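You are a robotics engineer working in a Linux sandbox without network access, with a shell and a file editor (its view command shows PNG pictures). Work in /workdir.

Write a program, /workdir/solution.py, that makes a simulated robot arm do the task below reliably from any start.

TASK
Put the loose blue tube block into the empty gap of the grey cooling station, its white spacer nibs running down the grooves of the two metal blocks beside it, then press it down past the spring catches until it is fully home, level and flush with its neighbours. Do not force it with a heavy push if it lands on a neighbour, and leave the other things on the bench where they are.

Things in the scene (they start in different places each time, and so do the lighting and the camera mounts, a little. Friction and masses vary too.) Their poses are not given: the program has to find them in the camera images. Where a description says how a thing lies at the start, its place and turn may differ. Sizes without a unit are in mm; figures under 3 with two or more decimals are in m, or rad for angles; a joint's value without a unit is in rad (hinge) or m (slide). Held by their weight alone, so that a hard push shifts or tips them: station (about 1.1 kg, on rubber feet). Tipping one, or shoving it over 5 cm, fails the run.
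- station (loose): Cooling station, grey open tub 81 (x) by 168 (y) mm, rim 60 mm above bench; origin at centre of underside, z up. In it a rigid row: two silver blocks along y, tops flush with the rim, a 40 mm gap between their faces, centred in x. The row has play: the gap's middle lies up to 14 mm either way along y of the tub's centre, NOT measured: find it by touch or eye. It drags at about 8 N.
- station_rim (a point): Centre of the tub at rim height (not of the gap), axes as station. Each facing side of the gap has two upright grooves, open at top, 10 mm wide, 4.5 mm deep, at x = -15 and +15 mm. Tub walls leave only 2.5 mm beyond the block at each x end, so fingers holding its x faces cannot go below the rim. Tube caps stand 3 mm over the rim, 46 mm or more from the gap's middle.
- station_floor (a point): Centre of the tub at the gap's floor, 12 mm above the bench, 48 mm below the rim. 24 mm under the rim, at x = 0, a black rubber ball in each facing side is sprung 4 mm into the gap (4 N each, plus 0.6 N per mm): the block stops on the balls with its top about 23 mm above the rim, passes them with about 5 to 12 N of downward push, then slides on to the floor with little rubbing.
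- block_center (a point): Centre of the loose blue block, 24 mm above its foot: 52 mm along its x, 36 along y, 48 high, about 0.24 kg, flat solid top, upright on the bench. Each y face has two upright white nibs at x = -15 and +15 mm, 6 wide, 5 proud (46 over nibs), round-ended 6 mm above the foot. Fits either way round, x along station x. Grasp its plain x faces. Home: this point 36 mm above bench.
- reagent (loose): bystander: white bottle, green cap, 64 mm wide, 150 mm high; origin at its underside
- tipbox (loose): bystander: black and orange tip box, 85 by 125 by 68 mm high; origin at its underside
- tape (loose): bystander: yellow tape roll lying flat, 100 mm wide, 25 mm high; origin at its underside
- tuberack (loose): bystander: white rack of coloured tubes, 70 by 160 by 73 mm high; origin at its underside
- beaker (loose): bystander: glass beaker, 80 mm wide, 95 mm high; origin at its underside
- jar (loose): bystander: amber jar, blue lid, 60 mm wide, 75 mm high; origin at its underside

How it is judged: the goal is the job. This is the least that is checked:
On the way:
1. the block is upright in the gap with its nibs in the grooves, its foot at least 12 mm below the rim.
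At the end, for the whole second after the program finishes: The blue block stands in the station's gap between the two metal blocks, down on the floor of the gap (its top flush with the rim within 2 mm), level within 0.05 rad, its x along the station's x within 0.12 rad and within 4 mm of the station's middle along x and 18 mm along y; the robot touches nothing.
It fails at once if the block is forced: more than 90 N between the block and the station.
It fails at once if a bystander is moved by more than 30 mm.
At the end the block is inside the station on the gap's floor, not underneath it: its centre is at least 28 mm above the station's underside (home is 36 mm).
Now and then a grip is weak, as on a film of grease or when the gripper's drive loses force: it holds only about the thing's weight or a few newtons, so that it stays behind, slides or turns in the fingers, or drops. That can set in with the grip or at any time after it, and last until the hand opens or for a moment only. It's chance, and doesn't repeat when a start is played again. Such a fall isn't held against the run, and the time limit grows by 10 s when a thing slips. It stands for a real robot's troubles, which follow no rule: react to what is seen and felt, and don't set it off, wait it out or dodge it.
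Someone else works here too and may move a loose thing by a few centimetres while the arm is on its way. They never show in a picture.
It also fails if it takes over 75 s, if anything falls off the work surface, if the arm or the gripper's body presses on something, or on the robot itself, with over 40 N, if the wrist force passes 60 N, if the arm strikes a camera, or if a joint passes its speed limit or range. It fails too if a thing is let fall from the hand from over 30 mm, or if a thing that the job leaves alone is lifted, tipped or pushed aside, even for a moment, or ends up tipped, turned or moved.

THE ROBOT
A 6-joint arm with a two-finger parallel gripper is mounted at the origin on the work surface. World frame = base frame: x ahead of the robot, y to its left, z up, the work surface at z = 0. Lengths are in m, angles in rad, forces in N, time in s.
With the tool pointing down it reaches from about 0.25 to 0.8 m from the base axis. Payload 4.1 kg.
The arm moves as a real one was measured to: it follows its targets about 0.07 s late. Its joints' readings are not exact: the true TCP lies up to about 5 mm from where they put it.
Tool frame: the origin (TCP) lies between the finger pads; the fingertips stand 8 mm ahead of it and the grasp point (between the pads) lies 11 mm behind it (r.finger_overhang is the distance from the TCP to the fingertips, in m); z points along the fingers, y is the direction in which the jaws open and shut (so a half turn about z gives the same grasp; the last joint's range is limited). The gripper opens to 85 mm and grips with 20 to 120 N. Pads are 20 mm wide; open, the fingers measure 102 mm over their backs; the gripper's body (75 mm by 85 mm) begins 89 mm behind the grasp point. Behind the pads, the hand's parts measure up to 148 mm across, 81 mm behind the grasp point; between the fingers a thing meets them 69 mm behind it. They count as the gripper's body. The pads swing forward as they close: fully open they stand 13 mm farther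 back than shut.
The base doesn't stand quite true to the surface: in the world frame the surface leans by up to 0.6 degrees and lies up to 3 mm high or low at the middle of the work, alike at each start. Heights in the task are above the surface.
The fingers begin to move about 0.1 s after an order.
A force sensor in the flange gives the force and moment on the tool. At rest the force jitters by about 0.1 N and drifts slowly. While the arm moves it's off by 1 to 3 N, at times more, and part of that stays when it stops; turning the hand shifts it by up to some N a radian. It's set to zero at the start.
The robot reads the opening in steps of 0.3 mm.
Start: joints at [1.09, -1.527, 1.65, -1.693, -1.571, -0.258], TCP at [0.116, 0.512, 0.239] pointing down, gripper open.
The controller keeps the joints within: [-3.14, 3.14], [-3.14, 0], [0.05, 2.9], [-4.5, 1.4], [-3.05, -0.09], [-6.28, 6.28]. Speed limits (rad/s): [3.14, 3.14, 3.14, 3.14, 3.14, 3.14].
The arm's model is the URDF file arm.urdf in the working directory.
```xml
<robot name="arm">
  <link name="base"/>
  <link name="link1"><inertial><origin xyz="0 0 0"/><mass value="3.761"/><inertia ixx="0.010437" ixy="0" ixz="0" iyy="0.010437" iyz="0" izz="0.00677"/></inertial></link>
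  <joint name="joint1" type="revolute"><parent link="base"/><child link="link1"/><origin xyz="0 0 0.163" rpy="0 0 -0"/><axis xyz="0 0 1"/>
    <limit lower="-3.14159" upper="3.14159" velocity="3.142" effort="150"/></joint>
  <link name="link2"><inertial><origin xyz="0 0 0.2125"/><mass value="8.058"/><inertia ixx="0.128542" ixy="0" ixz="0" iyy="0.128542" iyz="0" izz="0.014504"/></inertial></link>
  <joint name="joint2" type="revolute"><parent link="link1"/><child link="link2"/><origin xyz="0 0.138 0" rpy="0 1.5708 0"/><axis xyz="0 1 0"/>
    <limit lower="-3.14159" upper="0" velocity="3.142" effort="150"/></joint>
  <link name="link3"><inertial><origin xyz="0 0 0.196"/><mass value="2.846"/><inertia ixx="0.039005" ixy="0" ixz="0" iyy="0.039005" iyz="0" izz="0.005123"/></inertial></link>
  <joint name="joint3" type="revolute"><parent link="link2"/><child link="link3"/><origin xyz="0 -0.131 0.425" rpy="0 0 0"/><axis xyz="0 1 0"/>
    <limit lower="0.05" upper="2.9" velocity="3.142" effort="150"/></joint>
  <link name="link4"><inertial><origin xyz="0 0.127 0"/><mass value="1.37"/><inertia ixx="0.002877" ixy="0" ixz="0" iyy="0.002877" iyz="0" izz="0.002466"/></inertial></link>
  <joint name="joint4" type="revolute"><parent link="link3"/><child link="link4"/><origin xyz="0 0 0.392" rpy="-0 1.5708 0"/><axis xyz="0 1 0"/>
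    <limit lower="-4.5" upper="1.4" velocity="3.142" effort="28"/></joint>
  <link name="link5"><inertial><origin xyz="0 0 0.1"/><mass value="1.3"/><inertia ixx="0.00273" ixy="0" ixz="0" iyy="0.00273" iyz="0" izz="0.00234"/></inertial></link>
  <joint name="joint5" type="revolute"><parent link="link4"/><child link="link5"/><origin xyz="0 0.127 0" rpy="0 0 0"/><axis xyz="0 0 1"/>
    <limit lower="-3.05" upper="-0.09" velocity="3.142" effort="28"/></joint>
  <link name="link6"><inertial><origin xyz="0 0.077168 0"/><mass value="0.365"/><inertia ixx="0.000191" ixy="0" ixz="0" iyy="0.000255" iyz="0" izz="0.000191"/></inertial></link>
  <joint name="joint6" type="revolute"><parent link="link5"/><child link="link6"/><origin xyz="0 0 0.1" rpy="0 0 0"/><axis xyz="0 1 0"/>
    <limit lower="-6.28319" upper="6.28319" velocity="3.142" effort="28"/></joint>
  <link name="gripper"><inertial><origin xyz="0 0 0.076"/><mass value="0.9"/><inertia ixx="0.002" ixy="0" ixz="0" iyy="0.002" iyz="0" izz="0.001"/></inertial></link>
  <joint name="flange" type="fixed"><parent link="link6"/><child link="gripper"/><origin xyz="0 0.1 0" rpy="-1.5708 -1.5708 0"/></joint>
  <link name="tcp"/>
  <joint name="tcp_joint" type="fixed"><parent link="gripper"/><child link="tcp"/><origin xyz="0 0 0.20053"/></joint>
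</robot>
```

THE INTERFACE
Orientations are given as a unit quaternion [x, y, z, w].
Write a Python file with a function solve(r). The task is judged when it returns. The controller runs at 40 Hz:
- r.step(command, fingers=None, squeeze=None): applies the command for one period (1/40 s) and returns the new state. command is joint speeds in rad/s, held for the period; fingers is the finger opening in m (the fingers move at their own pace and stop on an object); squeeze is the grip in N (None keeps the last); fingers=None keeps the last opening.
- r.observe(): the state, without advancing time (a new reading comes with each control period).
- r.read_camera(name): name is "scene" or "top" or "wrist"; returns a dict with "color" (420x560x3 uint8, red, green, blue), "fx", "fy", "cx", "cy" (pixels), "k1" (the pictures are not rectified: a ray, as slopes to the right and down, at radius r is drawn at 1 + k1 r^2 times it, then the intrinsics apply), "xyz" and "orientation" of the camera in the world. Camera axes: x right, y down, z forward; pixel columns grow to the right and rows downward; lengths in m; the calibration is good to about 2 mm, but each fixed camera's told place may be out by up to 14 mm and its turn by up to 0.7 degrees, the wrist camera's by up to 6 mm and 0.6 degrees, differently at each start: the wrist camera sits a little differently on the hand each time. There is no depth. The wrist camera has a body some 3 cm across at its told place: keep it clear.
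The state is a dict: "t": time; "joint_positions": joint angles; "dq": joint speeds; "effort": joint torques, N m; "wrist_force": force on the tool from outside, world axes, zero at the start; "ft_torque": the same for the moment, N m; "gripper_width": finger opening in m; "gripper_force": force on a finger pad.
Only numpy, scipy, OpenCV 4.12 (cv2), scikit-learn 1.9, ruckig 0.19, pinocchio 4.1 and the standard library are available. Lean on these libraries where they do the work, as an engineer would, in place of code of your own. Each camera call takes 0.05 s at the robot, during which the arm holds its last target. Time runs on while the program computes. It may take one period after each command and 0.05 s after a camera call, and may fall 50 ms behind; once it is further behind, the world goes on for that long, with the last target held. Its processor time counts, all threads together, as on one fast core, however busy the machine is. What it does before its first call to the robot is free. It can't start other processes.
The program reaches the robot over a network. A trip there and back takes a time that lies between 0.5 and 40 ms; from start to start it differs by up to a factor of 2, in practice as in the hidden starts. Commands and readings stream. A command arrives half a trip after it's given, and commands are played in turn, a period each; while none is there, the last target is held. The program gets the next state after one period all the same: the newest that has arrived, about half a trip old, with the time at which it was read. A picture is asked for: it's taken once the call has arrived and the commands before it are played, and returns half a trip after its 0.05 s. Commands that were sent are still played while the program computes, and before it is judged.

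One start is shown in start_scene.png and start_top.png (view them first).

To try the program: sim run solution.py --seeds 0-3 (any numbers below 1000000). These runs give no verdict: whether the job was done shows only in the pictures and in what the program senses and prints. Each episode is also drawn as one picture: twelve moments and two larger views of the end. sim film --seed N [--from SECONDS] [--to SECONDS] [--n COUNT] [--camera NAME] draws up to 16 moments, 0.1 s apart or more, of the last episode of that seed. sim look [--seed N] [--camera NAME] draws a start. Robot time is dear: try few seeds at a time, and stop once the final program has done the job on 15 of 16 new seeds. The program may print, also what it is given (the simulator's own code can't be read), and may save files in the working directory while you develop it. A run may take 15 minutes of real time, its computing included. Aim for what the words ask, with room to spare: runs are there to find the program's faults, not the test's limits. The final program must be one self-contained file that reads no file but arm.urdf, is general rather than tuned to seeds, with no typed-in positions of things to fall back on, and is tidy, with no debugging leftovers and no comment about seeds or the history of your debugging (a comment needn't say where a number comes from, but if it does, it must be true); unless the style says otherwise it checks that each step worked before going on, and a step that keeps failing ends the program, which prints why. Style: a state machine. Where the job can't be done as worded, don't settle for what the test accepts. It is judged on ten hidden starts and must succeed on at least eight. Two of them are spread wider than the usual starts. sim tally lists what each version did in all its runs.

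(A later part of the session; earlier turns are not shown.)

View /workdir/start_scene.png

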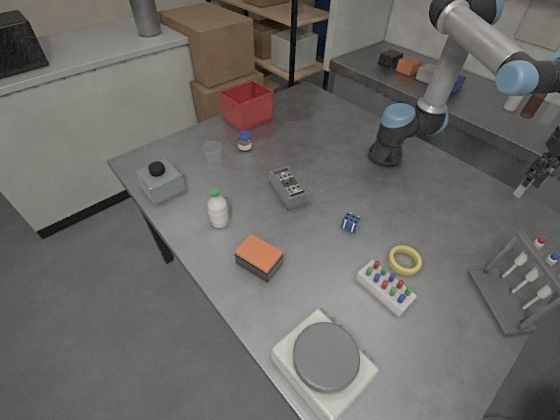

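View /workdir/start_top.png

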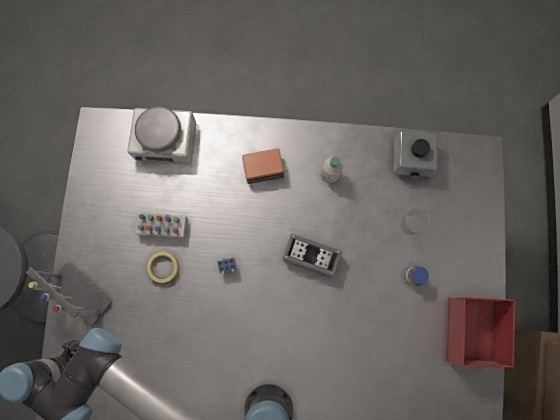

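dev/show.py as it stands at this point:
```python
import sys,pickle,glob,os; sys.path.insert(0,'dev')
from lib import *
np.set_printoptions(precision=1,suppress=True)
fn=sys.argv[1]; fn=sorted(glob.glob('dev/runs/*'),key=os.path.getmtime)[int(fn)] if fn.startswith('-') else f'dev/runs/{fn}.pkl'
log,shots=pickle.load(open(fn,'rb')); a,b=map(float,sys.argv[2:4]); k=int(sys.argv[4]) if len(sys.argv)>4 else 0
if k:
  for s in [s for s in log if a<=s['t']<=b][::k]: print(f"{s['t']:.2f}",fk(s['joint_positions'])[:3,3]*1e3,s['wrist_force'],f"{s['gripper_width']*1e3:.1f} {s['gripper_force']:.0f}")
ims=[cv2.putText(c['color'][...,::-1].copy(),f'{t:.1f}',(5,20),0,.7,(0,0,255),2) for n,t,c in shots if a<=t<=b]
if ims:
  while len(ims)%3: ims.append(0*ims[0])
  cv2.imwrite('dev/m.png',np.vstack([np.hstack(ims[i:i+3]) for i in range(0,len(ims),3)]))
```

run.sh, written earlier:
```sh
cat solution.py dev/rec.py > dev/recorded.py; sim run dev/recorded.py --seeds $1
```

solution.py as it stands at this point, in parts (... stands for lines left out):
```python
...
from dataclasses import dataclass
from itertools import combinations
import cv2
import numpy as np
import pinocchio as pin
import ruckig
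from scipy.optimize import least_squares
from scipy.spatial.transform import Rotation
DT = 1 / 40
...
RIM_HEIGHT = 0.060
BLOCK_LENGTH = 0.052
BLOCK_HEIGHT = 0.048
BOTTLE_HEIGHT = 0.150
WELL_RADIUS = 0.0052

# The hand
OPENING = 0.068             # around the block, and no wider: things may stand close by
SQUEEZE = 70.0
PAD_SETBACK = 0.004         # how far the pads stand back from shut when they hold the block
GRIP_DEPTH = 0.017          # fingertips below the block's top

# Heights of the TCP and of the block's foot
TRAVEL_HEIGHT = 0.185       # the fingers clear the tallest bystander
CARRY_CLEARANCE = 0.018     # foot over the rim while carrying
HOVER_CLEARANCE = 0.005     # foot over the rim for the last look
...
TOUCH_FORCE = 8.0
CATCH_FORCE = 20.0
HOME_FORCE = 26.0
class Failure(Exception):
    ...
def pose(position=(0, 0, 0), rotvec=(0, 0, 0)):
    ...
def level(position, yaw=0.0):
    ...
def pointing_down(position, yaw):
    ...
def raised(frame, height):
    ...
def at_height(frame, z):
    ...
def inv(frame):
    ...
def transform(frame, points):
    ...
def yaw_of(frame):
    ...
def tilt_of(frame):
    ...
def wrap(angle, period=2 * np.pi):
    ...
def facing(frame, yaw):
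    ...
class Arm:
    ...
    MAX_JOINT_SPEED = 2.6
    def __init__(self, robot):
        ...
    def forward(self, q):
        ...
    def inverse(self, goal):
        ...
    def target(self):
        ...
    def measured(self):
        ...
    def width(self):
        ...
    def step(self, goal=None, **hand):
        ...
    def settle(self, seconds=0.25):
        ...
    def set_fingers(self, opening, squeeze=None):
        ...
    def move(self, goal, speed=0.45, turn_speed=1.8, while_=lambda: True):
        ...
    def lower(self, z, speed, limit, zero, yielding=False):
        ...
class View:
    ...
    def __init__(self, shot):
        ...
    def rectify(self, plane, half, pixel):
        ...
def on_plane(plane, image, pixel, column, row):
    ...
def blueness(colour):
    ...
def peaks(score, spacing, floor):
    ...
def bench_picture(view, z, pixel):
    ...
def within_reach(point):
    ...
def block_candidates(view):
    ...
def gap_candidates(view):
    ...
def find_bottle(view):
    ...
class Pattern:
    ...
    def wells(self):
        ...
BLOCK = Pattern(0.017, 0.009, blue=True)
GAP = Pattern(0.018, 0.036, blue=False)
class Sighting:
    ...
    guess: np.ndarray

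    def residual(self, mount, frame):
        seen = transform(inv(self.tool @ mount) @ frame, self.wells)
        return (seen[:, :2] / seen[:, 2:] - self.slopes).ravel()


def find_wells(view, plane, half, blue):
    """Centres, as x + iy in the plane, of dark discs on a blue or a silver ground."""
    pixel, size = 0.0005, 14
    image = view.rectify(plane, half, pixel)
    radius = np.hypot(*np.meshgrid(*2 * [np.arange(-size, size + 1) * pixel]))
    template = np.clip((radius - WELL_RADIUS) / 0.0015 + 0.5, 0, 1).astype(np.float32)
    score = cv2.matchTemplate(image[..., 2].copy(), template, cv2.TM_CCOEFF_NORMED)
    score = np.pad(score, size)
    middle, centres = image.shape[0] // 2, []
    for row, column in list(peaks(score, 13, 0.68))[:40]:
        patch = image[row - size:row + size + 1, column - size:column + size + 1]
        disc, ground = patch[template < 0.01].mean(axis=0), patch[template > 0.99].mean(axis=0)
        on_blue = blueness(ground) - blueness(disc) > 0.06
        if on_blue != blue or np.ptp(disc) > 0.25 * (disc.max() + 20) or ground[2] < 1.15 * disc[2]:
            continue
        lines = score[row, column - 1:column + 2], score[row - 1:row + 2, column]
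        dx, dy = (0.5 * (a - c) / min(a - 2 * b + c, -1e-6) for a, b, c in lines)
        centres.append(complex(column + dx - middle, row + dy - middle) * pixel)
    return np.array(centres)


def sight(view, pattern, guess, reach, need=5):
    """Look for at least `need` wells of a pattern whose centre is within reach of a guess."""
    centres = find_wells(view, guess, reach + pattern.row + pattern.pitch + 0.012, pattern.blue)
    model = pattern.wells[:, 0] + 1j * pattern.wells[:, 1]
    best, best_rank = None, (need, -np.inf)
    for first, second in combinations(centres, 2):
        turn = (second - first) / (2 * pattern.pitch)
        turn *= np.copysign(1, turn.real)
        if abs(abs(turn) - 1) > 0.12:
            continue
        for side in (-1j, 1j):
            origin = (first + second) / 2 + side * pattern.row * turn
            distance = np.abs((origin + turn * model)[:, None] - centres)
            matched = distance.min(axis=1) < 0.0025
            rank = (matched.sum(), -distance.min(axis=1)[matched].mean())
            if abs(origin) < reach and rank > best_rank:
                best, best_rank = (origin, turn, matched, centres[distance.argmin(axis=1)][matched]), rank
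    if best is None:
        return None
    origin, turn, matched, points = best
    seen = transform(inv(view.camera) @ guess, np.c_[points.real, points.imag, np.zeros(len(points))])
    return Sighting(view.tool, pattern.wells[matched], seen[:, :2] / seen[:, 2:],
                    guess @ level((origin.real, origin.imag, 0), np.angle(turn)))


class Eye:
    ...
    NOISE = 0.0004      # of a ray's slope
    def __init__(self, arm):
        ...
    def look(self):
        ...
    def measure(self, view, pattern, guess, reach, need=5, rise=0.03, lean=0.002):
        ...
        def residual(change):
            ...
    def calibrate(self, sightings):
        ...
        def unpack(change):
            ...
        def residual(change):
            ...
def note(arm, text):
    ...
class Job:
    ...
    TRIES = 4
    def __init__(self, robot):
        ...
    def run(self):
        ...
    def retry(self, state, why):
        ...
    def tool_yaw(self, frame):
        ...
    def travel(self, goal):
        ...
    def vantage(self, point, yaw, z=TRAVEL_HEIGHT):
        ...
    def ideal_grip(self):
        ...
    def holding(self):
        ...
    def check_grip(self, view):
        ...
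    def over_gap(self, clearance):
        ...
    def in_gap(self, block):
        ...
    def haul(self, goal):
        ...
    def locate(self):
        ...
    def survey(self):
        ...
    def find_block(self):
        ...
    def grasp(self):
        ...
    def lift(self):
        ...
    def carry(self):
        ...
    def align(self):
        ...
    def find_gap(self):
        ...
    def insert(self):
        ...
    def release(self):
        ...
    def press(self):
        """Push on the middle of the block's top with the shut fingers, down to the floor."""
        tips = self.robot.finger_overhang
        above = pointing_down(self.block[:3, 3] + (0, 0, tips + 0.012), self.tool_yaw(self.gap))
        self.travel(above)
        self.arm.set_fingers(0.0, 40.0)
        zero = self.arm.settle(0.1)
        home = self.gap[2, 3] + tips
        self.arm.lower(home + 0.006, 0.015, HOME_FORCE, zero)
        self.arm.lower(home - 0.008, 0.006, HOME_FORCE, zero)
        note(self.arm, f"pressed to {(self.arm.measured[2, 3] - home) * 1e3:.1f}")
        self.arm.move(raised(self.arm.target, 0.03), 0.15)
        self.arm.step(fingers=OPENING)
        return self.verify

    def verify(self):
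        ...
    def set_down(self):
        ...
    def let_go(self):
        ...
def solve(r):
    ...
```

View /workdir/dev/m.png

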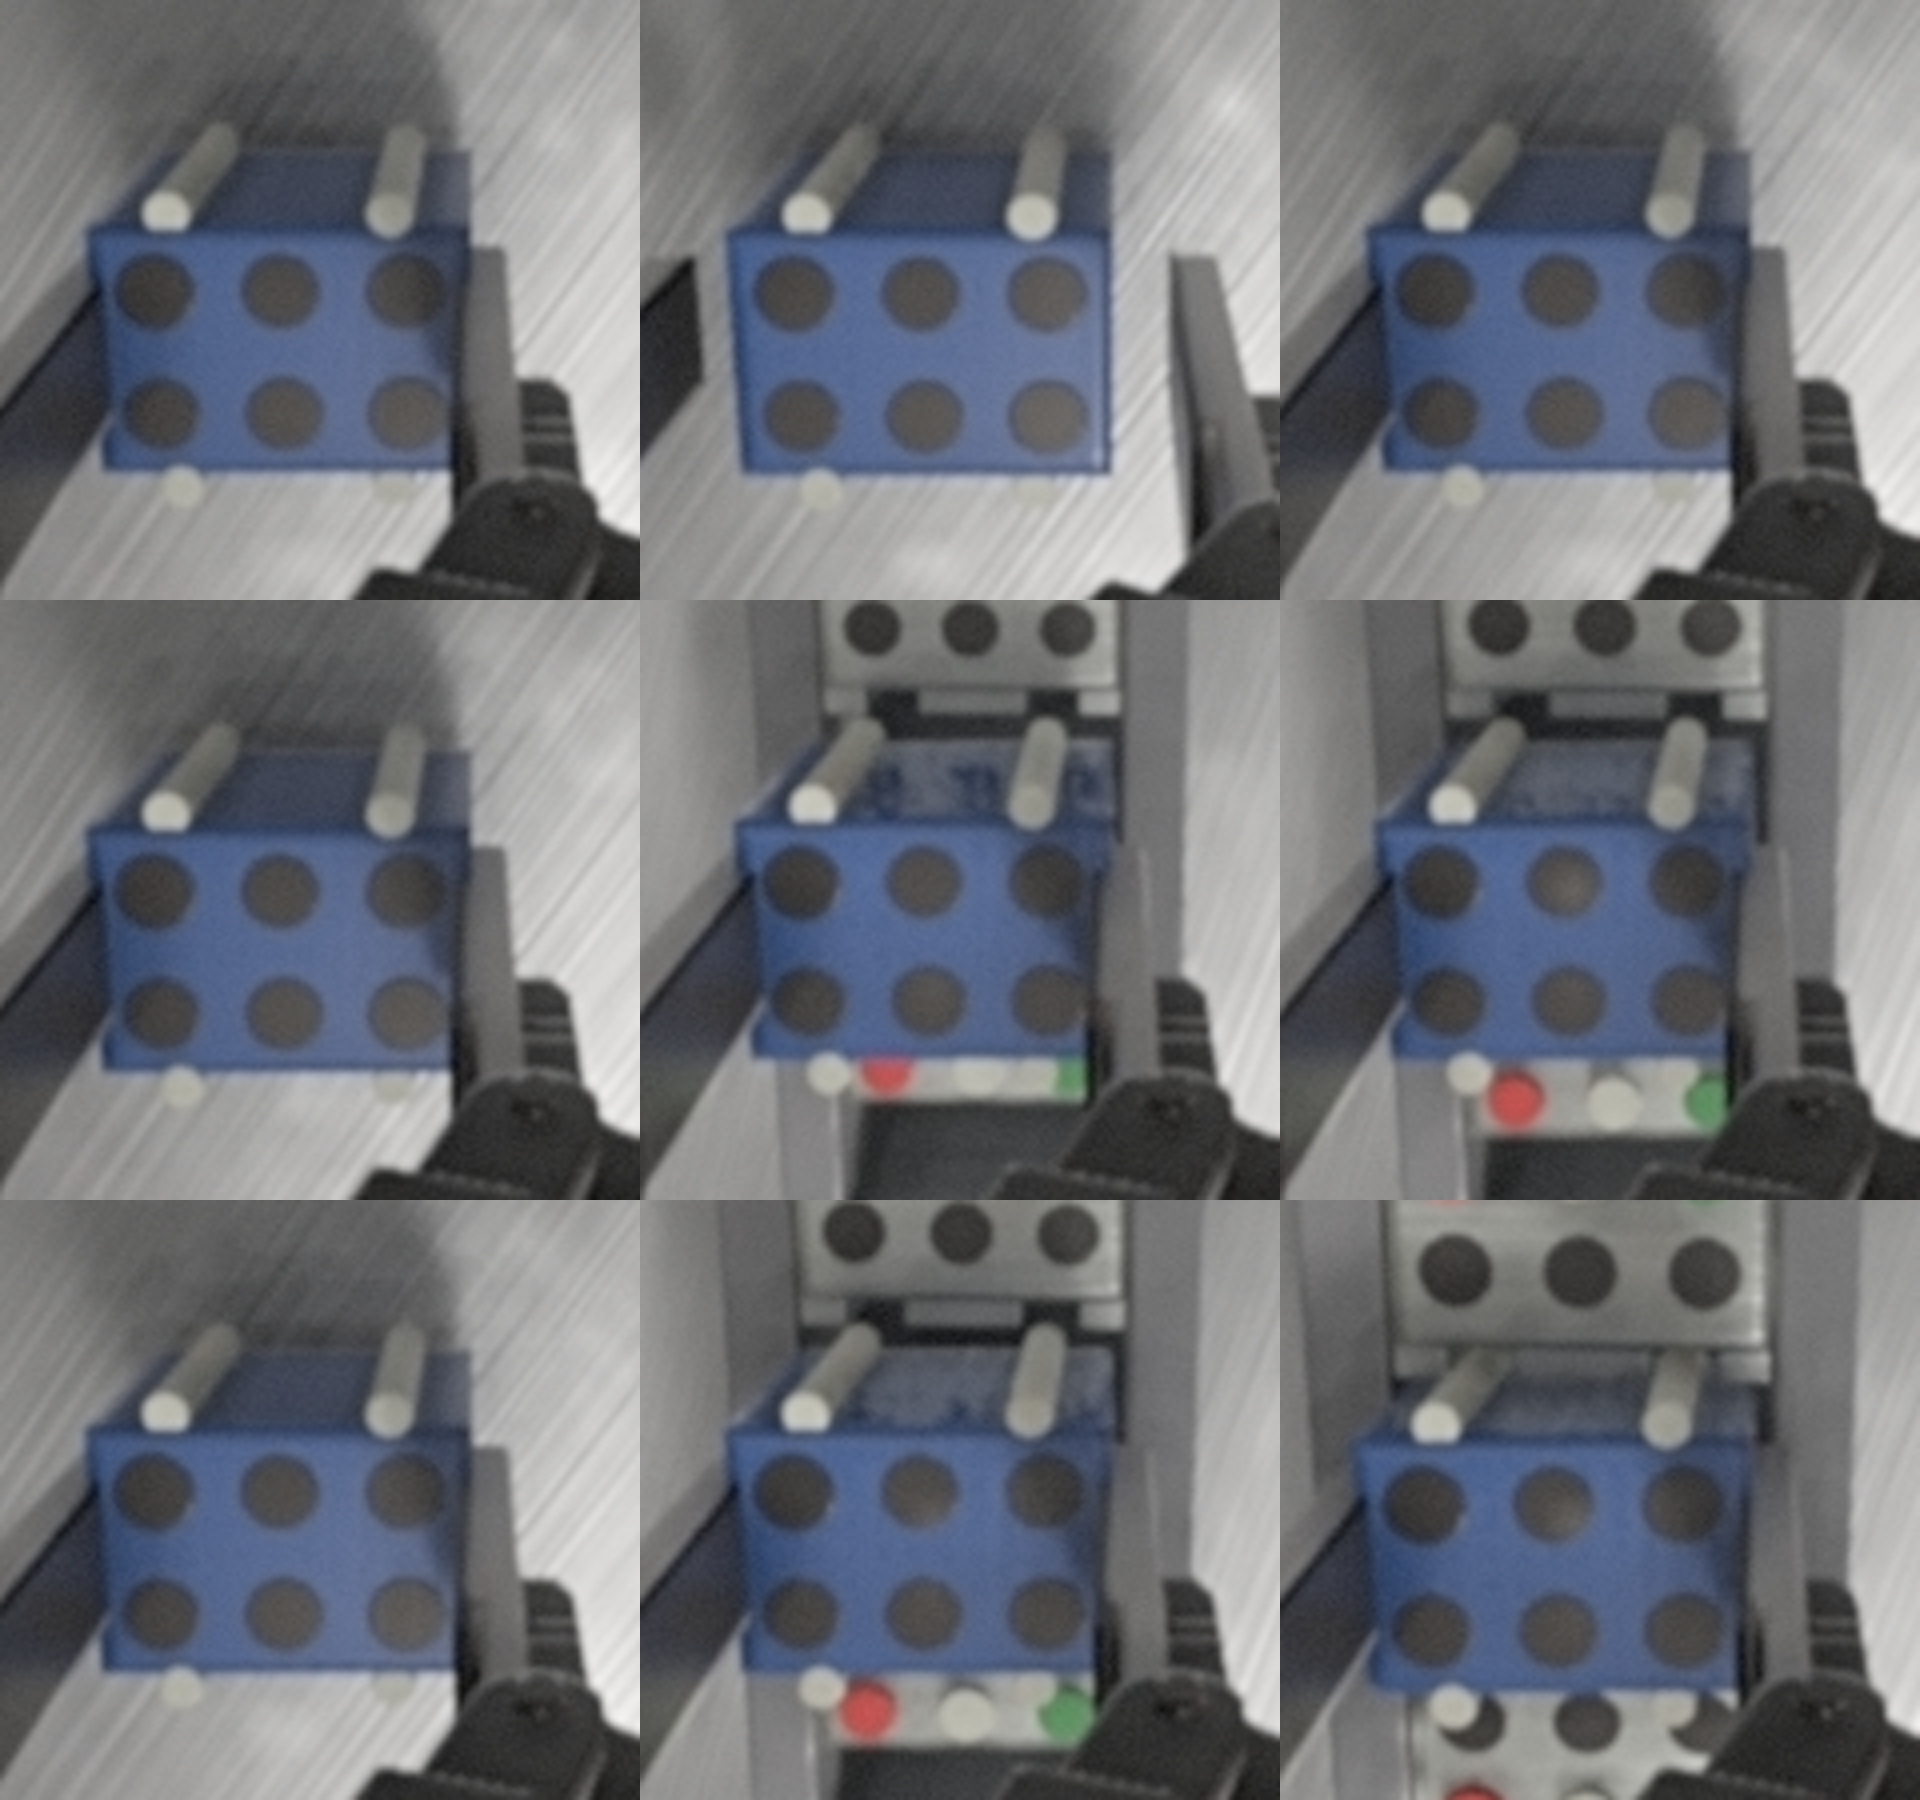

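```bash
cd /workdir; python3 - <<'E'
s=open('solution.py').read()
a=s.index("def find_wells"); b=s.index("def sight(")
s=s[:a]+'''def fit_circle(image, column, row, radius):
    """Centre, as column + i row, of a dark disc of about this place and radius, from its rim. None if unclear."""
    rays = np.exp(2j * np.pi * np.arange(36) / 36)
    steps = np.linspace(0.6 * radius, 1.4 * radius, 21)
    points = complex(column, row) + rays[:, None] * steps
    profiles = cv2.remap(image, points.real.astype(np.float32), points.imag.astype(np.float32), cv2.INTER_CUBIC)
    slopes = np.gradient(profiles, axis=1)
    edges = np.maximum(slopes - 0.5 * slopes.max(axis=1, keepdims=True), 0) + 1e-9
    radii = edges @ steps / edges.sum(axis=1)
    strength = np.clip(slopes.max(axis=1) / max(np.median(slopes.max(axis=1)), 1e-9), 0, 1) ** 2
    design, weight = np.c_[rays.real, rays.imag, np.ones(len(rays))], strength
    for _ in range(5):
        fit = np.linalg.lstsq(design * weight[:, None], radii * weight, rcond=None)[0]
        miss = np.abs(design @ fit - radii) / radius
        weight = strength / (1 + (miss / 0.05) ** 2)
    return complex(column + fit[0], row + fit[1]) if np.median(miss) < 0.06 else None


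def find_wells(view, plane, half, blue):
    """Centres, as x + iy in the plane, of dark discs on a blue or a silver ground."""
    pixel, size = 0.0005, 14
    image = view.rectify(plane, half, pixel)
    contrast = blueness(image) if blue else np.log(image.mean(axis=2) + 20)     # both little swayed by shade
    contrast = cv2.GaussianBlur(contrast, (0, 0), 1.0)
    radius = np.hypot(*np.meshgrid(*2 * [np.arange(-size, size + 1) * pixel]))
    template = np.clip((radius - WELL_RADIUS) / 0.002 + 0.5, 0, 1).astype(np.float32)
    score = np.pad(cv2.matchTemplate(contrast, template, cv2.TM_CCOEFF_NORMED), size)
    middle, centres = image.shape[0] // 2, []
    for row, column in list(peaks(score, 13, 0.5))[:40]:
        patch = image[row - size:row + size + 1, column - size:column + size + 1]
        disc, ground = patch[template < 0.01].mean(axis=0), patch[template > 0.99].mean(axis=0)
        grey_disc = np.ptp(disc) < 0.25 * (disc.max() + 20)
        on_blue = blueness(ground) - blueness(disc) > 0.06
        if grey_disc and on_blue == blue and (blue or ground.sum() > 1.15 * disc.sum()):
            centre = fit_circle(contrast, column, row, WELL_RADIUS / pixel)
            if centre is not None:
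                centres.append((centre - complex(middle, middle)) * pixel)
    return np.array(centres)


'''+s[b:]
open('solution.py','w').write(s)
E
cat > dev/off.py <<'E'
import sys,pickle; sys.path.insert(0,'.')
from solution import *
import solution as S
np.set_printoptions(precision=2,suppress=True)
class R:
    finger_overhang=.008
    def __init__(s,log,shots): s.log,s.shots=log,shots
    def observe(s): return s.log[0]
    def read_camera(s,n): return s.shots[0][2]
def load(n):
    log,shots=pickle.load(open(f'dev/runs/{n}.pkl','rb')); j=Job(R(log,shots)); e=j.eye
    def view(c):
        v=View(c); v.tool=v.camera@inv(e.told); v.camera=v.tool@e.mount; return v
    return j,e,view,log,shots
if __name__=='__main__':
    j,e,view,log,shots=load(sys.argv[1])
    g=gap_candidates(View(shots[1][2]))[0]; ss=[]
    for n,t,c in shots[2:5]: ss.append(sight(view(c),GAP,g,.08)); g=ss[-1].guess
    gap=e.calibrate(ss); print(gap[:3,3]*1e3)
    for n,t,c in shots[2:]:
        if n!='wrist': continue
        v=view(c); st=[s for s in log if s['t']<=t][-1]; txt=f"{t:5.1f} w{st['gripper_width']*1e3:.0f} "
        if v.tool[2,3]<.13:
          sg=sight(v,BLOCK,v.tool@j.ideal_grip(),.02,4)
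          b=e.measure(v,BLOCK,v.tool@j.ideal_grip(),.02,4,lean=.2)
          if b is not None:
            gr=inv(v.tool)@b; b2=inv(v.tool)@e.measure(v,BLOCK,v.tool@j.ideal_grip(),.02,4)
            txt+=f"grip n{len(sg.wells)} {gr[:3,3]*1e3} {np.degrees(pin.log3((inv(j.ideal_grip())@gr)[:3,:3]))} res {np.abs(sg.residual(e.mount,b)).max()*1e4:.1f} lvl {b2[:3,3]*1e3}"
        if np.linalg.norm(v.tool[:2,3]-gap[:2,3])<.08:
            sg=sight(v,GAP,gap,.01,3); g=e.measure(v,GAP,gap,.01,3)
            if g is not None: txt+=f" gap n{len(sg.wells)} {(inv(gap)@g)[:3,3]*1e3}"
        print(txt)
E
python3 dev/off.py 20779690
```

```text
  0.2 s  calib [ 3.42 -3.39 -0.27] [0.01 0.44 0.01] rms 0.39
[ 588.38 -155.52   60.51]
  3.1 w68  gap n6 [0.03 0.06 0.5 ]
  6.0 w68  gap n6 [ 0.03 -0.   -0.27]
  7.4 w68  gap n6 [ 0.01 -0.01 -0.18]
  9.9 w68 
 11.6 w68 
 13.8 w68 grip n6 [ -0.2    0.21 -13.08] [ 0.37  0.04 -0.11] res 1.4 lvl [ -0.24   0.19 -12.97]
 15.1 w48 grip n6 [ -0.34  -0.03 -11.68] [ 0.04 -0.01  0.06] res 1.8 lvl [ -0.35  -0.03 -11.66]
 18.3 w68 
 19.9 w68 
 22.1 w68 grip n6 [ -0.29   0.18 -12.86] [ 0.26 -0.   -0.19] res 2.0 lvl [ -0.33   0.17 -12.78]
 23.4 w48 grip n6 [ -0.34  -0.02 -11.66] [ 0.18  0.03 -0.01] res 2.4 lvl [ -0.36  -0.03 -11.61]
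 26.6 w68 
 28.2 w68 
 30.4 w68 grip n6 [ -0.26   0.19 -13.02] [ 0.2  -0.06 -0.2 ] res 1.0 lvl [ -0.29   0.18 -12.94]
 31.7 w48 grip n6 [ -0.26   0.   -11.95] [ 0.26 -0.24  0.07] res 2.1 lvl [ -0.32  -0.02 -11.8 ]
 34.7 w47 grip n6 [-0.51  0.   -7.5 ] [ 0.41 -0.34  0.38] res 1.5 lvl [-0.61 -0.03 -7.27] gap n3 [-0.8 -0.1 -0.4]
 35.8 w47 grip n6 [-0.59 -0.02 -7.33] [ 0.5  -0.12  0.28] res 3.0 lvl [-0.67 -0.05 -7.13] gap n3 [-0.7  -0.03 -0.26]
 42.6 w68 
 44.2 w68 
 46.4 w68 grip n6 [ -0.36   0.14 -12.69] [ 0.08 -0.05 -0.1 ] res 1.9 lvl [ -0.38   0.14 -12.65]
 47.7 w48 grip n6 [ -0.32  -0.   -11.72] [ 0.26 -0.01 -0.01] res 2.2 lvl [ -0.35  -0.02 -11.64]
 50.9 w68 
 52.5 w68 
 54.7 w68 grip n6 [ -0.24   0.19 -13.05] [ 0.14  0.16 -0.25] res 1.4 lvl [ -0.24   0.19 -13.06]
 56.0 w48 grip n6 [ -0.22  -0.03 -12.24] [ 0.13 -0.16  0.17] res 2.1 lvl [ -0.26  -0.04 -12.15]
 59.0 w48 grip n6 [ -0.14   0.01 -12.42] [ 0.58 -0.46  0.23] res 2.6 lvl [ -0.27  -0.03 -12.1 ] gap n3 [-0.8  -0.12 -0.22]
 60.1 w48 grip n6 [ -0.29  -0.02 -12.11] [ 0.63 -0.03  0.08] res 3.7 lvl [ -0.38  -0.06 -11.9 ] gap n3 [-0.72 -0.02 -0.16]
 64.8 w49 grip n6 [ -0.16  -0.06 -17.43] [-0.11 -0.18  0.16] res 4.6 lvl [ -0.17  -0.06 -17.41] gap n3 [-0.93  0.09 -0.3 ]
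 66.3 w68  gap n6 [-0.76  0.02 -0.7 ]
 73.5 w68  gap n6 [-0.05  0.03 -0.17]
```

```bash
cd /workdir; python3 - <<'E'
s=open('solution.py').read()
s=s.replace("SQUEEZE = 70.0","SQUEEZE = 50.0")
s=s.replace("above = pointing_down(self.block[:3, 3] + (0, 0, tips + 0.012), self.tool_yaw(self.gap))","above = pointing_down((*self.gap[:2, 3], self.block[2, 3] + tips + 0.012), self.tool_yaw(self.gap))")
open('solution.py','w').write(s)
E
sh dev/run.sh 2-5
```

```text
seed 2: ran (40.93 s)
  peaks (forces smoothed over 0.04 s; joint_speed as a share of its limit): {'wrist_N': 24.63, 'joint_speed': 0.55}; upsets: ['block was moved 19 mm at 8.0 s']
  printed:
      0.0 s  locate
      0.1 s  survey
      6.5 s  calib [-1.23 -3.53 -2.2 ] [0.17 0.11 0.01] rms 0.30
      6.5 s  gap [588.3  178.59  58.66] -0.275
      6.5 s  find_block
      8.8 s  block [570.83 -62.29  43.64] -0.746
      8.8 s  grasp
     10.7 s  block [569.98 -62.63  46.83] 2.392
     13.3 s  lift
     14.2 s  grip [ 0.1  -0.52 -1.36] [ 0.8   0.81 -0.43] w 0.0507 f 15
     15.3 s  the block did not come up properly
     15.3 s  let_go
     15.7 s  find_block
     17.7 s  block [571.1  -62.69  42.49] -0.757
     17.7 s  grasp
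     19.3 s  block [570.21 -63.04  47.23] 2.388
     21.8 s  lift
     22.7 s  grip [  0.13  -0.56 -12.29] [ 0.47  0.68 -0.37] w 0.0490 f 52
     23.7 s  carry
     25.4 s  align
     25.6 s  grip [  0.09  -0.64 -12.24] [ 0.35  0.84 -0.51] w 0.0490 f 52
     25.6 s  gap [588.22 178.47  58.65] 2.865
     26.6 s  grip [  0.13  -0.63 -12.31] [ 0.51  0.42 -0.35] w 0.0490 f 52
     26.6 s  gap [588.25 178.38  58.6 ] 2.865
     27.0 s  insert
     31.1 s  in gap [-0.43 -0.07 21.06]
     31.1 s  release
     32.5 s  in gap [-0.43 -0.03 22.17]
     32.5 s  press
     37.5 s  pressed to -1.2
     38.2 s  verify
     39.6 s  final [-0.66 -0.2  -0.1 ]
     39.6 s  done: the block's top is -0.1 mm from flush
    dev/runs/20881148.pkl
seed 3: ran (34.08 s)
  peaks (forces smoothed over 0.04 s; joint_speed as a share of its limit): {'wrist_N': 24.25, 'joint_speed': 0.6}; upsets: ['block was moved 25 mm at 1.3 s']
  printed:
      0.0 s  locate
      0.1 s  survey
      7.0 s  calib [-1.55 -0.88  1.11] [0.06 0.67 0.15] rms 0.39
      7.0 s  gap [ 555.18 -137.79   61.28] 0.073
      7.0 s  find_block
      9.5 s  block [518.35 217.45  44.11] 1.038
      9.5 s  grasp
     11.7 s  block [518.31 216.87  46.43] -2.103
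     14.2 s  lift
     15.1 s  grip [  0.    -0.37 -12.54] [ 0.74 -0.31 -0.14] w 0.0490 f 52
     16.1 s  carry
     18.4 s  align
     18.6 s  grip [  0.22  -0.33 -13.26] [ 0.16  1.41 -0.6 ] w 0.0490 f 52
     18.6 s  gap [ 554.79 -138.08   61.3 ] -3.074
     19.6 s  grip [  0.27  -0.33 -13.31] [ 0.68  0.69 -0.41] w 0.0490 f 52
     19.6 s  gap [ 554.67 -138.16   61.65] -3.071
     20.0 s  insert
     23.8 s  in gap [-0.41  0.28 22.17]
     23.8 s  release
     25.2 s  in gap [ 0.09 -0.28 22.92]
     25.2 s  press
     30.6 s  pressed to -2.6
     31.4 s  verify
     32.7 s  final [-0.13 -0.    0.09]
     32.7 s  done: the block's top is +0.1 mm from flush
    dev/runs/20873878.pkl
seed 4: ran (35.89 s, 0.06 s of it while the program computed)
  peaks (forces smoothed over 0.04 s; joint_speed as a share of its limit): {'wrist_N': 25.54, 'joint_speed': 0.56}
  printed:
      0.0 s  locate
      0.2 s  survey
      6.5 s  calib [-0.63  3.68 -2.65] [0.5  0.41 0.12] rms 0.46
      6.5 s  gap [614.13 230.88  56.58] -0.274
      6.5 s  find_block
      9.3 s  block [ 575.09 -174.73   41.32] 1.003
      9.3 s  grasp
     13.6 s  block [ 572.9  -174.79   45.62] -2.140
     16.2 s  lift
     17.1 s  grip [ -0.46  -0.13 -12.65] [ 1.9   0.07 -0.15] w 0.0490 f 52
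     18.0 s  carry
     20.5 s  align
     20.8 s  grip [ -0.26  -0.12 -12.81] [ 1.07 -0.13  0.13] w 0.0490 f 52
     20.8 s  gap [613.65 231.02  56.43] 2.868
     21.8 s  grip [ -0.26  -0.13 -12.8 ] [ 1.14 -0.39  0.18] w 0.0490 f 52
     21.8 s  gap [613.7  231.03  56.54] 2.866
     22.2 s  insert
     26.1 s  in gap [-0.16 -0.35 23.6 ]
     26.1 s  release
     27.5 s  in gap [-0.47 -1.88 23.06]
     27.5 s  press
     32.4 s  pressed to 0.5
     33.2 s  verify
     34.5 s  final [-0.66 -0.03 -0.35]
     34.5 s  done: the block's top is -0.3 mm from flush
    dev/runs/20877545.pkl
seed 5: ran (32.08 s, 0.05 s of it while the program computed)
  peaks (forces smoothed over 0.04 s; joint_speed as a share of its limit): {'wrist_N': 24.61, 'joint_speed': 0.6}
  printed:
      0.0 s  locate
      0.2 s  survey
      6.8 s  calib [-2.68  4.05 -0.2 ] [0.02 0.42 0.14] rms 0.33
      6.8 s  gap [460.66 -83.49  58.88] -0.141
      6.8 s  find_block
      9.1 s  block [509.   103.14  41.72] 0.586
      9.1 s  grasp
     11.1 s  block [508.8  102.81  44.77] -2.560
     13.7 s  lift
     14.6 s  grip [  0.24  -0.67 -13.27] [ 0.92  0.05 -0.31] w 0.0490 f 52
     15.5 s  carry
     17.0 s  align
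     17.2 s  grip [  0.1   -0.63 -12.86] [ 0.69 -0.46 -0.23] w 0.0490 f 52
     17.2 s  gap [460.3  -83.75  58.8 ] 3.003
     18.2 s  grip [  0.11  -0.63 -12.86] [ 0.86 -0.24 -0.34] w 0.0490 f 52
     18.2 s  gap [460.35 -83.75  58.97] 3.002
     18.6 s  insert
     22.5 s  in gap [-0.49 -0.04 21.  ]
     22.5 s  release
     23.9 s  in gap [ 0.13 -0.56 22.48]
     23.9 s  press
     28.6 s  pressed to 0.2
     29.4 s  verify
     30.7 s  final [ 0.11 -0.16 -0.12]
     30.7 s  done: the block's top is -0.1 mm from flush
    dev/runs/20872645.pkl
seed 2 drawn, picture: /workdir/pics/film_8_2.png
seed 3 drawn, picture: /workdir/pics/film_8_3.png
seed 4 drawn, picture: /workdir/pics/film_8_4.png
seed 5 drawn, picture: /workdir/pics/film_8_5.png
4 run
```

View /workdir/pics/film_8_2.png

```bash
cd /workdir; python3 dev/show.py 20881148 13 15.3 3; sim tally; python3 dev/show.py 20873878 30 31 2
```

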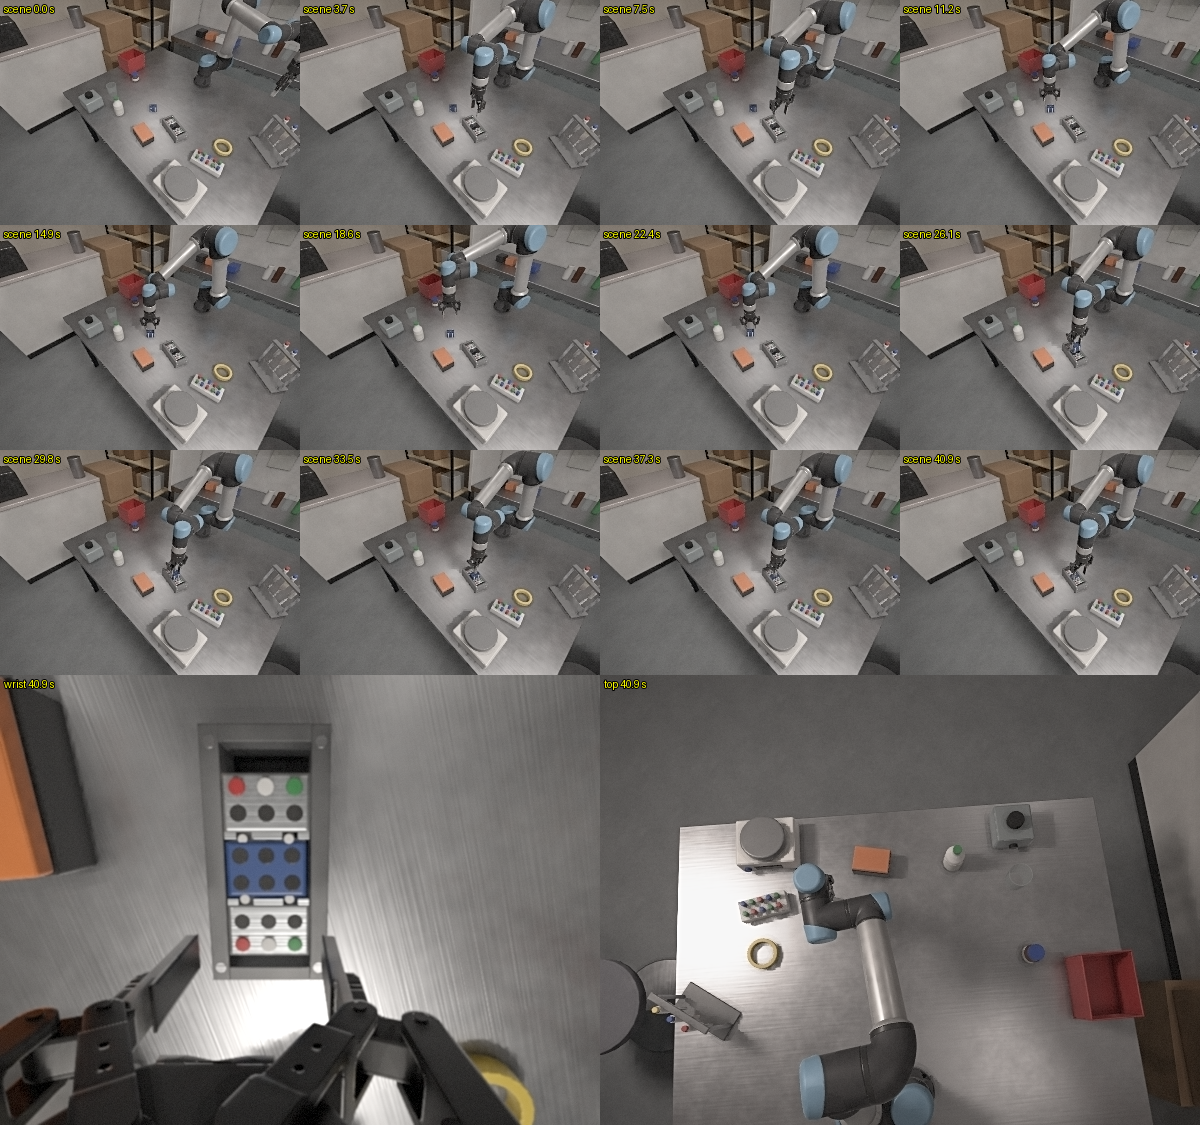

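```text
13.01 [570.  -62.6  33.7] [-2.   1.4  0.4] 68.1 0
13.08 [570.  -62.6  33.7] [-1.9  1.2  0.1] 58.2 0
13.16 [570.4 -62.8  34.3] [0.7 1.4 5.7] 49.0 52
13.23 [570.5 -62.8  34.4] [-2.2  1.6  8.4] 49.0 52
13.31 [570.5 -62.8  34.4] [-2.1  1.5  8.3] 49.0 52
13.38 [570.5 -62.8  34.3] [-1.6  1.4  5.4] 49.0 53
13.46 [570.  -62.6  34.2] [-1.9  1.  -1.2] 51.3 12
13.53 [569.9 -62.6  35.3] [-1.9  1.6 -1.3] 51.3 11
13.61 [569.9 -62.6  37.5] [-1.7  0.9 -1.8] 51.0 15
13.68 [569.9 -62.6  40.2] [-1.4  1.6 -1.7] 51.0 15
13.76 [569.9 -62.6  42.8] [-1.9  1.4 -2. ] 51.0 15
13.83 [569.9 -62.6  44.6] [-1.9  1.4 -1.3] 50.7 15
13.91 [569.9 -62.6  45.5] [-1.9  1.7 -1.5] 50.7 15
13.98 [569.9 -62.6  45.6] [-1.5  1.6 -1.9] 50.7 15
14.06 [569.9 -62.6  45.6] [-1.4  1.3 -1.7] 50.7 15
14.13 [569.9 -62.6  45.6] [-1.4  1.4 -1.7] 50.7 15
14.26 [569.9 -62.6  45.6] [-1.4  1.5 -1.6] 50.7 15
14.33 [569.9 -62.6  45.6] [-1.5  1.7 -1.4] 50.7 15
14.41 [570.  -62.6  45.5] [-2.3  2.   1.8] 50.7 16
14.48 [570.  -62.6  44.7] [-2.5  2.   1.9] 50.7 16
14.56 [570.  -62.6  43.6] [-2.6  2.5  1.8] 50.7 17
14.63 [570.  -62.6  42.6] [-2.4  2.4  2.4] 50.7 17
14.71 [570.  -62.6  41.7] [-2.2  2.4  1.8] 50.7 18
14.78 [570.  -62.6  40.7] [-3.   2.5  2. ] 50.7 18
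14.86 [570.  -62.6  39.8] [-3.   2.5  2.3] 50.7 18
14.93 [570.  -62.6  38.9] [-2.7  2.4  1.5] 51.0 15
15.01 [570.  -62.6  37.9] [-2.9  2.4  2.3] 51.0 16
15.08 [570.  -62.6  36.9] [-3.1  2.7  2. ] 51.0 15
15.16 [570.  -62.6  36. ] [-3.2  2.6  2. ] 51.0 15
15.23 [570.  -62.6  35.1] [-2.5  2.1  2.2] 51.0 15
version 1, dev/probe0.py: 1 runs, on seeds 1; peak wrist force 0 N, highest fall 0 mm, largest shift of a thing to be left alone 0 mm
version 2, dev/probe1.py: 1 runs, on seeds 1; peak wrist force 1 N, highest fall 0 mm, largest shift of a thing to be left alone 0 mm
version 3, dev/recorded.py: 1 runs, on seeds 1; peak wrist force 18 N, highest fall 0 mm, largest shift of a thing to be left alone 0 mm
version 4, dev/recorded.py: 1 runs, on seeds 1; peak wrist force 27 N, highest fall 0 mm, largest shift of a thing to be left alone 0 mm
version 5, dev/recorded.py: 4 runs, on seeds 2-5; peak wrist force 26 N, highest fall 0 mm, largest shift of a thing to be left alone 0 mm
The program as it stands hasn't run.
30.01 [ 554.9 -138.3   67.8] [-1.  -1.9  3.5] 0.0 2
30.06 [ 554.9 -138.3   67.5] [-1.  -1.6  3.7] 0.0 2
30.11 [ 554.9 -138.3   67.3] [-2.6 -0.6  9. ] 0.0 4
30.16 [ 555.  -138.3   67.2] [-4.4 -0.4 12.1] 0.0 6
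30.21 [ 555.  -138.3   67.2] [-5.1  0.  14.3] 0.0 7
30.26 [ 555.1 -138.3   67.1] [-5.9  0.4 16.2] 0.0 8
30.31 [ 555.1 -138.3   67.1] [-6.4  0.5 17.4] 0.0 9
30.36 [ 555.1 -138.3   67.1] [-6.7  0.6 18.7] 0.0 9
30.41 [ 555.1 -138.4   67.1] [-7.3  0.9 19.6] 0.0 10
30.46 [ 555.2 -138.4   67. ] [-7.5  0.9 20.8] 0.0 10
30.51 [ 555.2 -138.4   67. ] [-8.   1.2 21.5] 0.0 11
30.56 [ 555.2 -138.4   67. ] [-8.1  1.1 22. ] 0.0 11
30.61 [ 555.2 -138.4   67. ] [-8.3  1.3 22.6] 0.0 11
30.66 [ 555.2 -138.4   67. ] [-8.6  1.3 23. ] 0.0 11
30.71 [ 555.2 -138.4   67. ] [-7.7  1.  20.7] 0.0 10
30.76 [ 555.1 -138.3   67.2] [-5.2 -0.3 11.9] 0.0 6
30.81 [ 554.9 -138.2   67.6] [-1.5 -1.6 -0.8] 0.0 0
30.86 [ 554.6 -138.1   68.8] [-1.1 -1.7 -0.7] 0.0 0
30.91 [ 554.5 -138.1   71.5] [-1.3 -2.5 -0.8] 0.0 0
30.96 [ 554.6 -138.1   75. ] [-1.1 -1.6 -0.5] 0.0 0
```

```bash
cd /workdir; python3 dev/show.py 20877545 23.8 26.3 5; echo;  python3 dev/show.py 20872645 20.5 22.6 5; for r in 20877545 20872645 20873878 20881148; do python3 dev/off.py $r | tail -6; done
```

```text
23.82 [613.3 230.8  83.1] [ 5.   2.8 -2.2] 49.0 52
23.94 [613.3 230.8  81.9] [ 4.6  3.3 -2.3] 49.0 52
24.07 [613.3 230.8  80.6] [ 5.2  3.1 -2. ] 49.0 52
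24.19 [613.3 230.8  79.4] [ 5.2  3.1 -2.1] 49.0 52
24.32 [613.3 230.8  78.1] [ 4.9  3.3 -2.2] 49.0 52
24.44 [613.3 230.8  76.9] [ 4.8  3.2 -2.5] 49.0 52
24.57 [613.3 230.8  75.7] [ 5.   3.5 -2.3] 49.0 52
24.69 [613.3 230.8  74.5] [ 5.2  3.8 -2.3] 49.0 52
24.82 [613.3 230.8  73.2] [ 5.1  3.  -2.4] 49.0 52
24.94 [613.3 230.8  71.9] [ 4.6  3.  -2.6] 49.0 52
25.07 [613.3 230.8  70.7] [ 5.1  3.1 -2.7] 49.0 52
25.19 [613.3 230.8  69.4] [ 5.1  3.5 -2.4] 49.0 52
25.32 [613.5 230.9  68.4] [4.4 4.  0.3] 49.0 52
25.44 [613.6 231.   67.7] [3.  3.7 6.8] 49.0 53
25.57 [613.8 231.   67.1] [2.9 3.6 7.9] 49.0 54
25.69 [613.8 231.   66.4] [3.2 3.9 8.1] 49.0 55
25.82 [613.8 231.   65.7] [3.  3.9 8.3] 49.0 55
25.94 [613.8 231.   65.2] [3.7 4.3 7.5] 49.0 56
26.07 [613.8 231.   65.1] [3.8 4.6 6.9] 49.0 56
26.24 [613.8 231.   65.1] [3.8 4.5 7.1] 49.0 56

20.51 [459.6 -83.5  82.9] [ 2.2 -4.2 -1.6] 49.0 52
20.63 [459.6 -83.5  81.7] [ 2.  -4.4 -1.4] 49.0 52
20.76 [459.6 -83.5  80.4] [ 2.  -4.6 -1.3] 49.0 52
20.88 [459.6 -83.5  79.2] [ 1.8 -5.1 -1.2] 49.0 52
21.01 [459.6 -83.5  78. ] [ 1.9 -4.7 -1.2] 49.0 52
21.13 [459.6 -83.5  76.7] [ 2.4 -4.9 -1.1] 49.0 52
21.26 [459.6 -83.5  75.5] [ 2.6 -4.2 -0.8] 49.0 52
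21.38 [459.6 -83.5  74.2] [ 2.6 -4.2 -0.8] 49.0 52
21.51 [459.6 -83.5  73. ] [ 1.9 -4.2 -1.5] 49.0 52
21.63 [459.6 -83.5  71.7] [ 2.3 -4.4 -1.3] 49.0 52
21.76 [459.7 -83.5  70.6] [ 1.7 -2.7  2.2] 49.0 52
21.88 [459.9 -83.5  69.7] [ 0.4 -1.6  8.4] 49.0 53
22.01 [460.1 -83.6  69.2] [ 0.4 -2.8  9.8] 49.0 53
22.13 [460.2 -83.7  68.6] [ 0.9 -3.3  7.9] 49.0 53
22.26 [460.2 -83.7  67.8] [ 2.  -3.2  8.4] 49.0 53
22.38 [460.2 -83.7  67.4] [ 3.  -3.6  5.9] 49.0 53
22.51 [460.2 -83.7  67.4] [ 3.  -3.9  5.9] 49.0 53
 17.1 w49 grip n6 [ -0.46  -0.13 -12.65] [ 1.9   0.07 -0.15] res 4.6 lvl [ -0.66  -0.2  -12.09]
 20.8 w49 grip n6 [ -0.33  -0.13 -12.64] [ 0.86 -0.08  0.11] res 1.6 lvl [ -0.43  -0.17 -12.37] gap n3 [-0.49  0.02 -0.26]
 21.8 w49 grip n6 [ -0.27  -0.12 -12.78] [ 1.11 -0.24  0.14] res 3.0 lvl [ -0.41  -0.17 -12.38] gap n3 [-0.45  0.02  0.01]
 26.1 w49 grip n6 [ -0.22  -0.09 -15.35] [ 1.22 -0.14  0.13] res 2.6 lvl [ -0.36  -0.14 -14.95] gap n5 [-0.53  0.06 -0.71]
 27.5 w68  gap n6 [-0.49  0.04 -0.59]
 34.5 w68  gap n6 [-0.05  0.09 -0.21]
 14.6 w49 grip n6 [  0.24  -0.68 -13.27] [ 0.94  0.07 -0.32] res 1.7 lvl [  0.15  -0.71 -13.02]
 17.2 w49 grip n6 [  0.07  -0.65 -12.76] [ 0.74 -0.38 -0.28] res 1.3 lvl [ -0.04  -0.68 -12.45] gap n3 [-0.31 -0.3  -0.15]
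 18.2 w49 grip n6 [  0.08  -0.65 -12.8 ] [ 0.78 -0.31 -0.33] res 1.8 lvl [ -0.02  -0.68 -12.5 ] gap n3 [-0.28 -0.31  0.15]
 22.5 w49 grip n6 [  0.12  -0.64 -12.91] [ 0.65 -0.38 -0.3 ] res 1.8 lvl [  0.02  -0.67 -12.63] gap n5 [-0.26 -0.12 -0.58]
 23.9 w68  gap n6 [-0.2  -0.18 -0.52]
 30.7 w68  gap n6 [ 0.03  0.08 -0.09]
 15.1 w49 grip n6 [  0.    -0.37 -12.54] [ 0.74 -0.31 -0.14] res 8.0 lvl [ -0.12  -0.41 -12.24]
 18.6 w49 grip n6 [  0.17  -0.35 -13.11] [ 0.45  0.89 -0.47] res 10.5 lvl [  0.2   -0.35 -13.17] gap n3 [-0.41 -0.25  0.03]
 19.6 w49 grip n6 [  0.27  -0.32 -13.32] [ 0.79  0.54 -0.35] res 8.9 lvl [  0.22  -0.35 -13.21] gap n3 [-0.58 -0.36  0.58]
 23.8 w49 grip n6 [  0.3   -0.3  -13.47] [ 0.85  0.91 -0.49] res 10.3 lvl [  0.28  -0.32 -13.42] gap n6 [-0.66 -0.12 -0.58]
 25.2 w68  gap n6 [-0.57 -0.18 -0.55]
 32.7 w68  gap n6 [-0.02  0.01 -0.13]
 22.7 w49 grip n6 [  0.13  -0.56 -12.29] [ 0.47  0.68 -0.37] res 3.4 lvl [  0.14  -0.57 -12.3 ]
 25.6 w49 grip n6 [  0.09  -0.65 -12.24] [ 0.21  0.65 -0.39] res 2.6 lvl [  0.13  -0.65 -12.32] gap n3 [-0.05 -0.14 -0.01]
 26.6 w49 grip n6 [  0.13  -0.63 -12.31] [ 0.33  0.42 -0.35] res 1.9 lvl [  0.13  -0.63 -12.31] gap n3 [-0.   -0.22 -0.11]
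 31.1 w49 grip n6 [  0.16  -0.62 -12.44] [ 0.4   0.48 -0.36] res 2.3 lvl [  0.16  -0.63 -12.43] gap n6 [-0.1  -0.15 -0.66]
 32.5 w68  gap n6 [-0.01 -0.11 -0.53]
 39.6 w68  gap n6 [-0.02 -0.03 -0.05]
```

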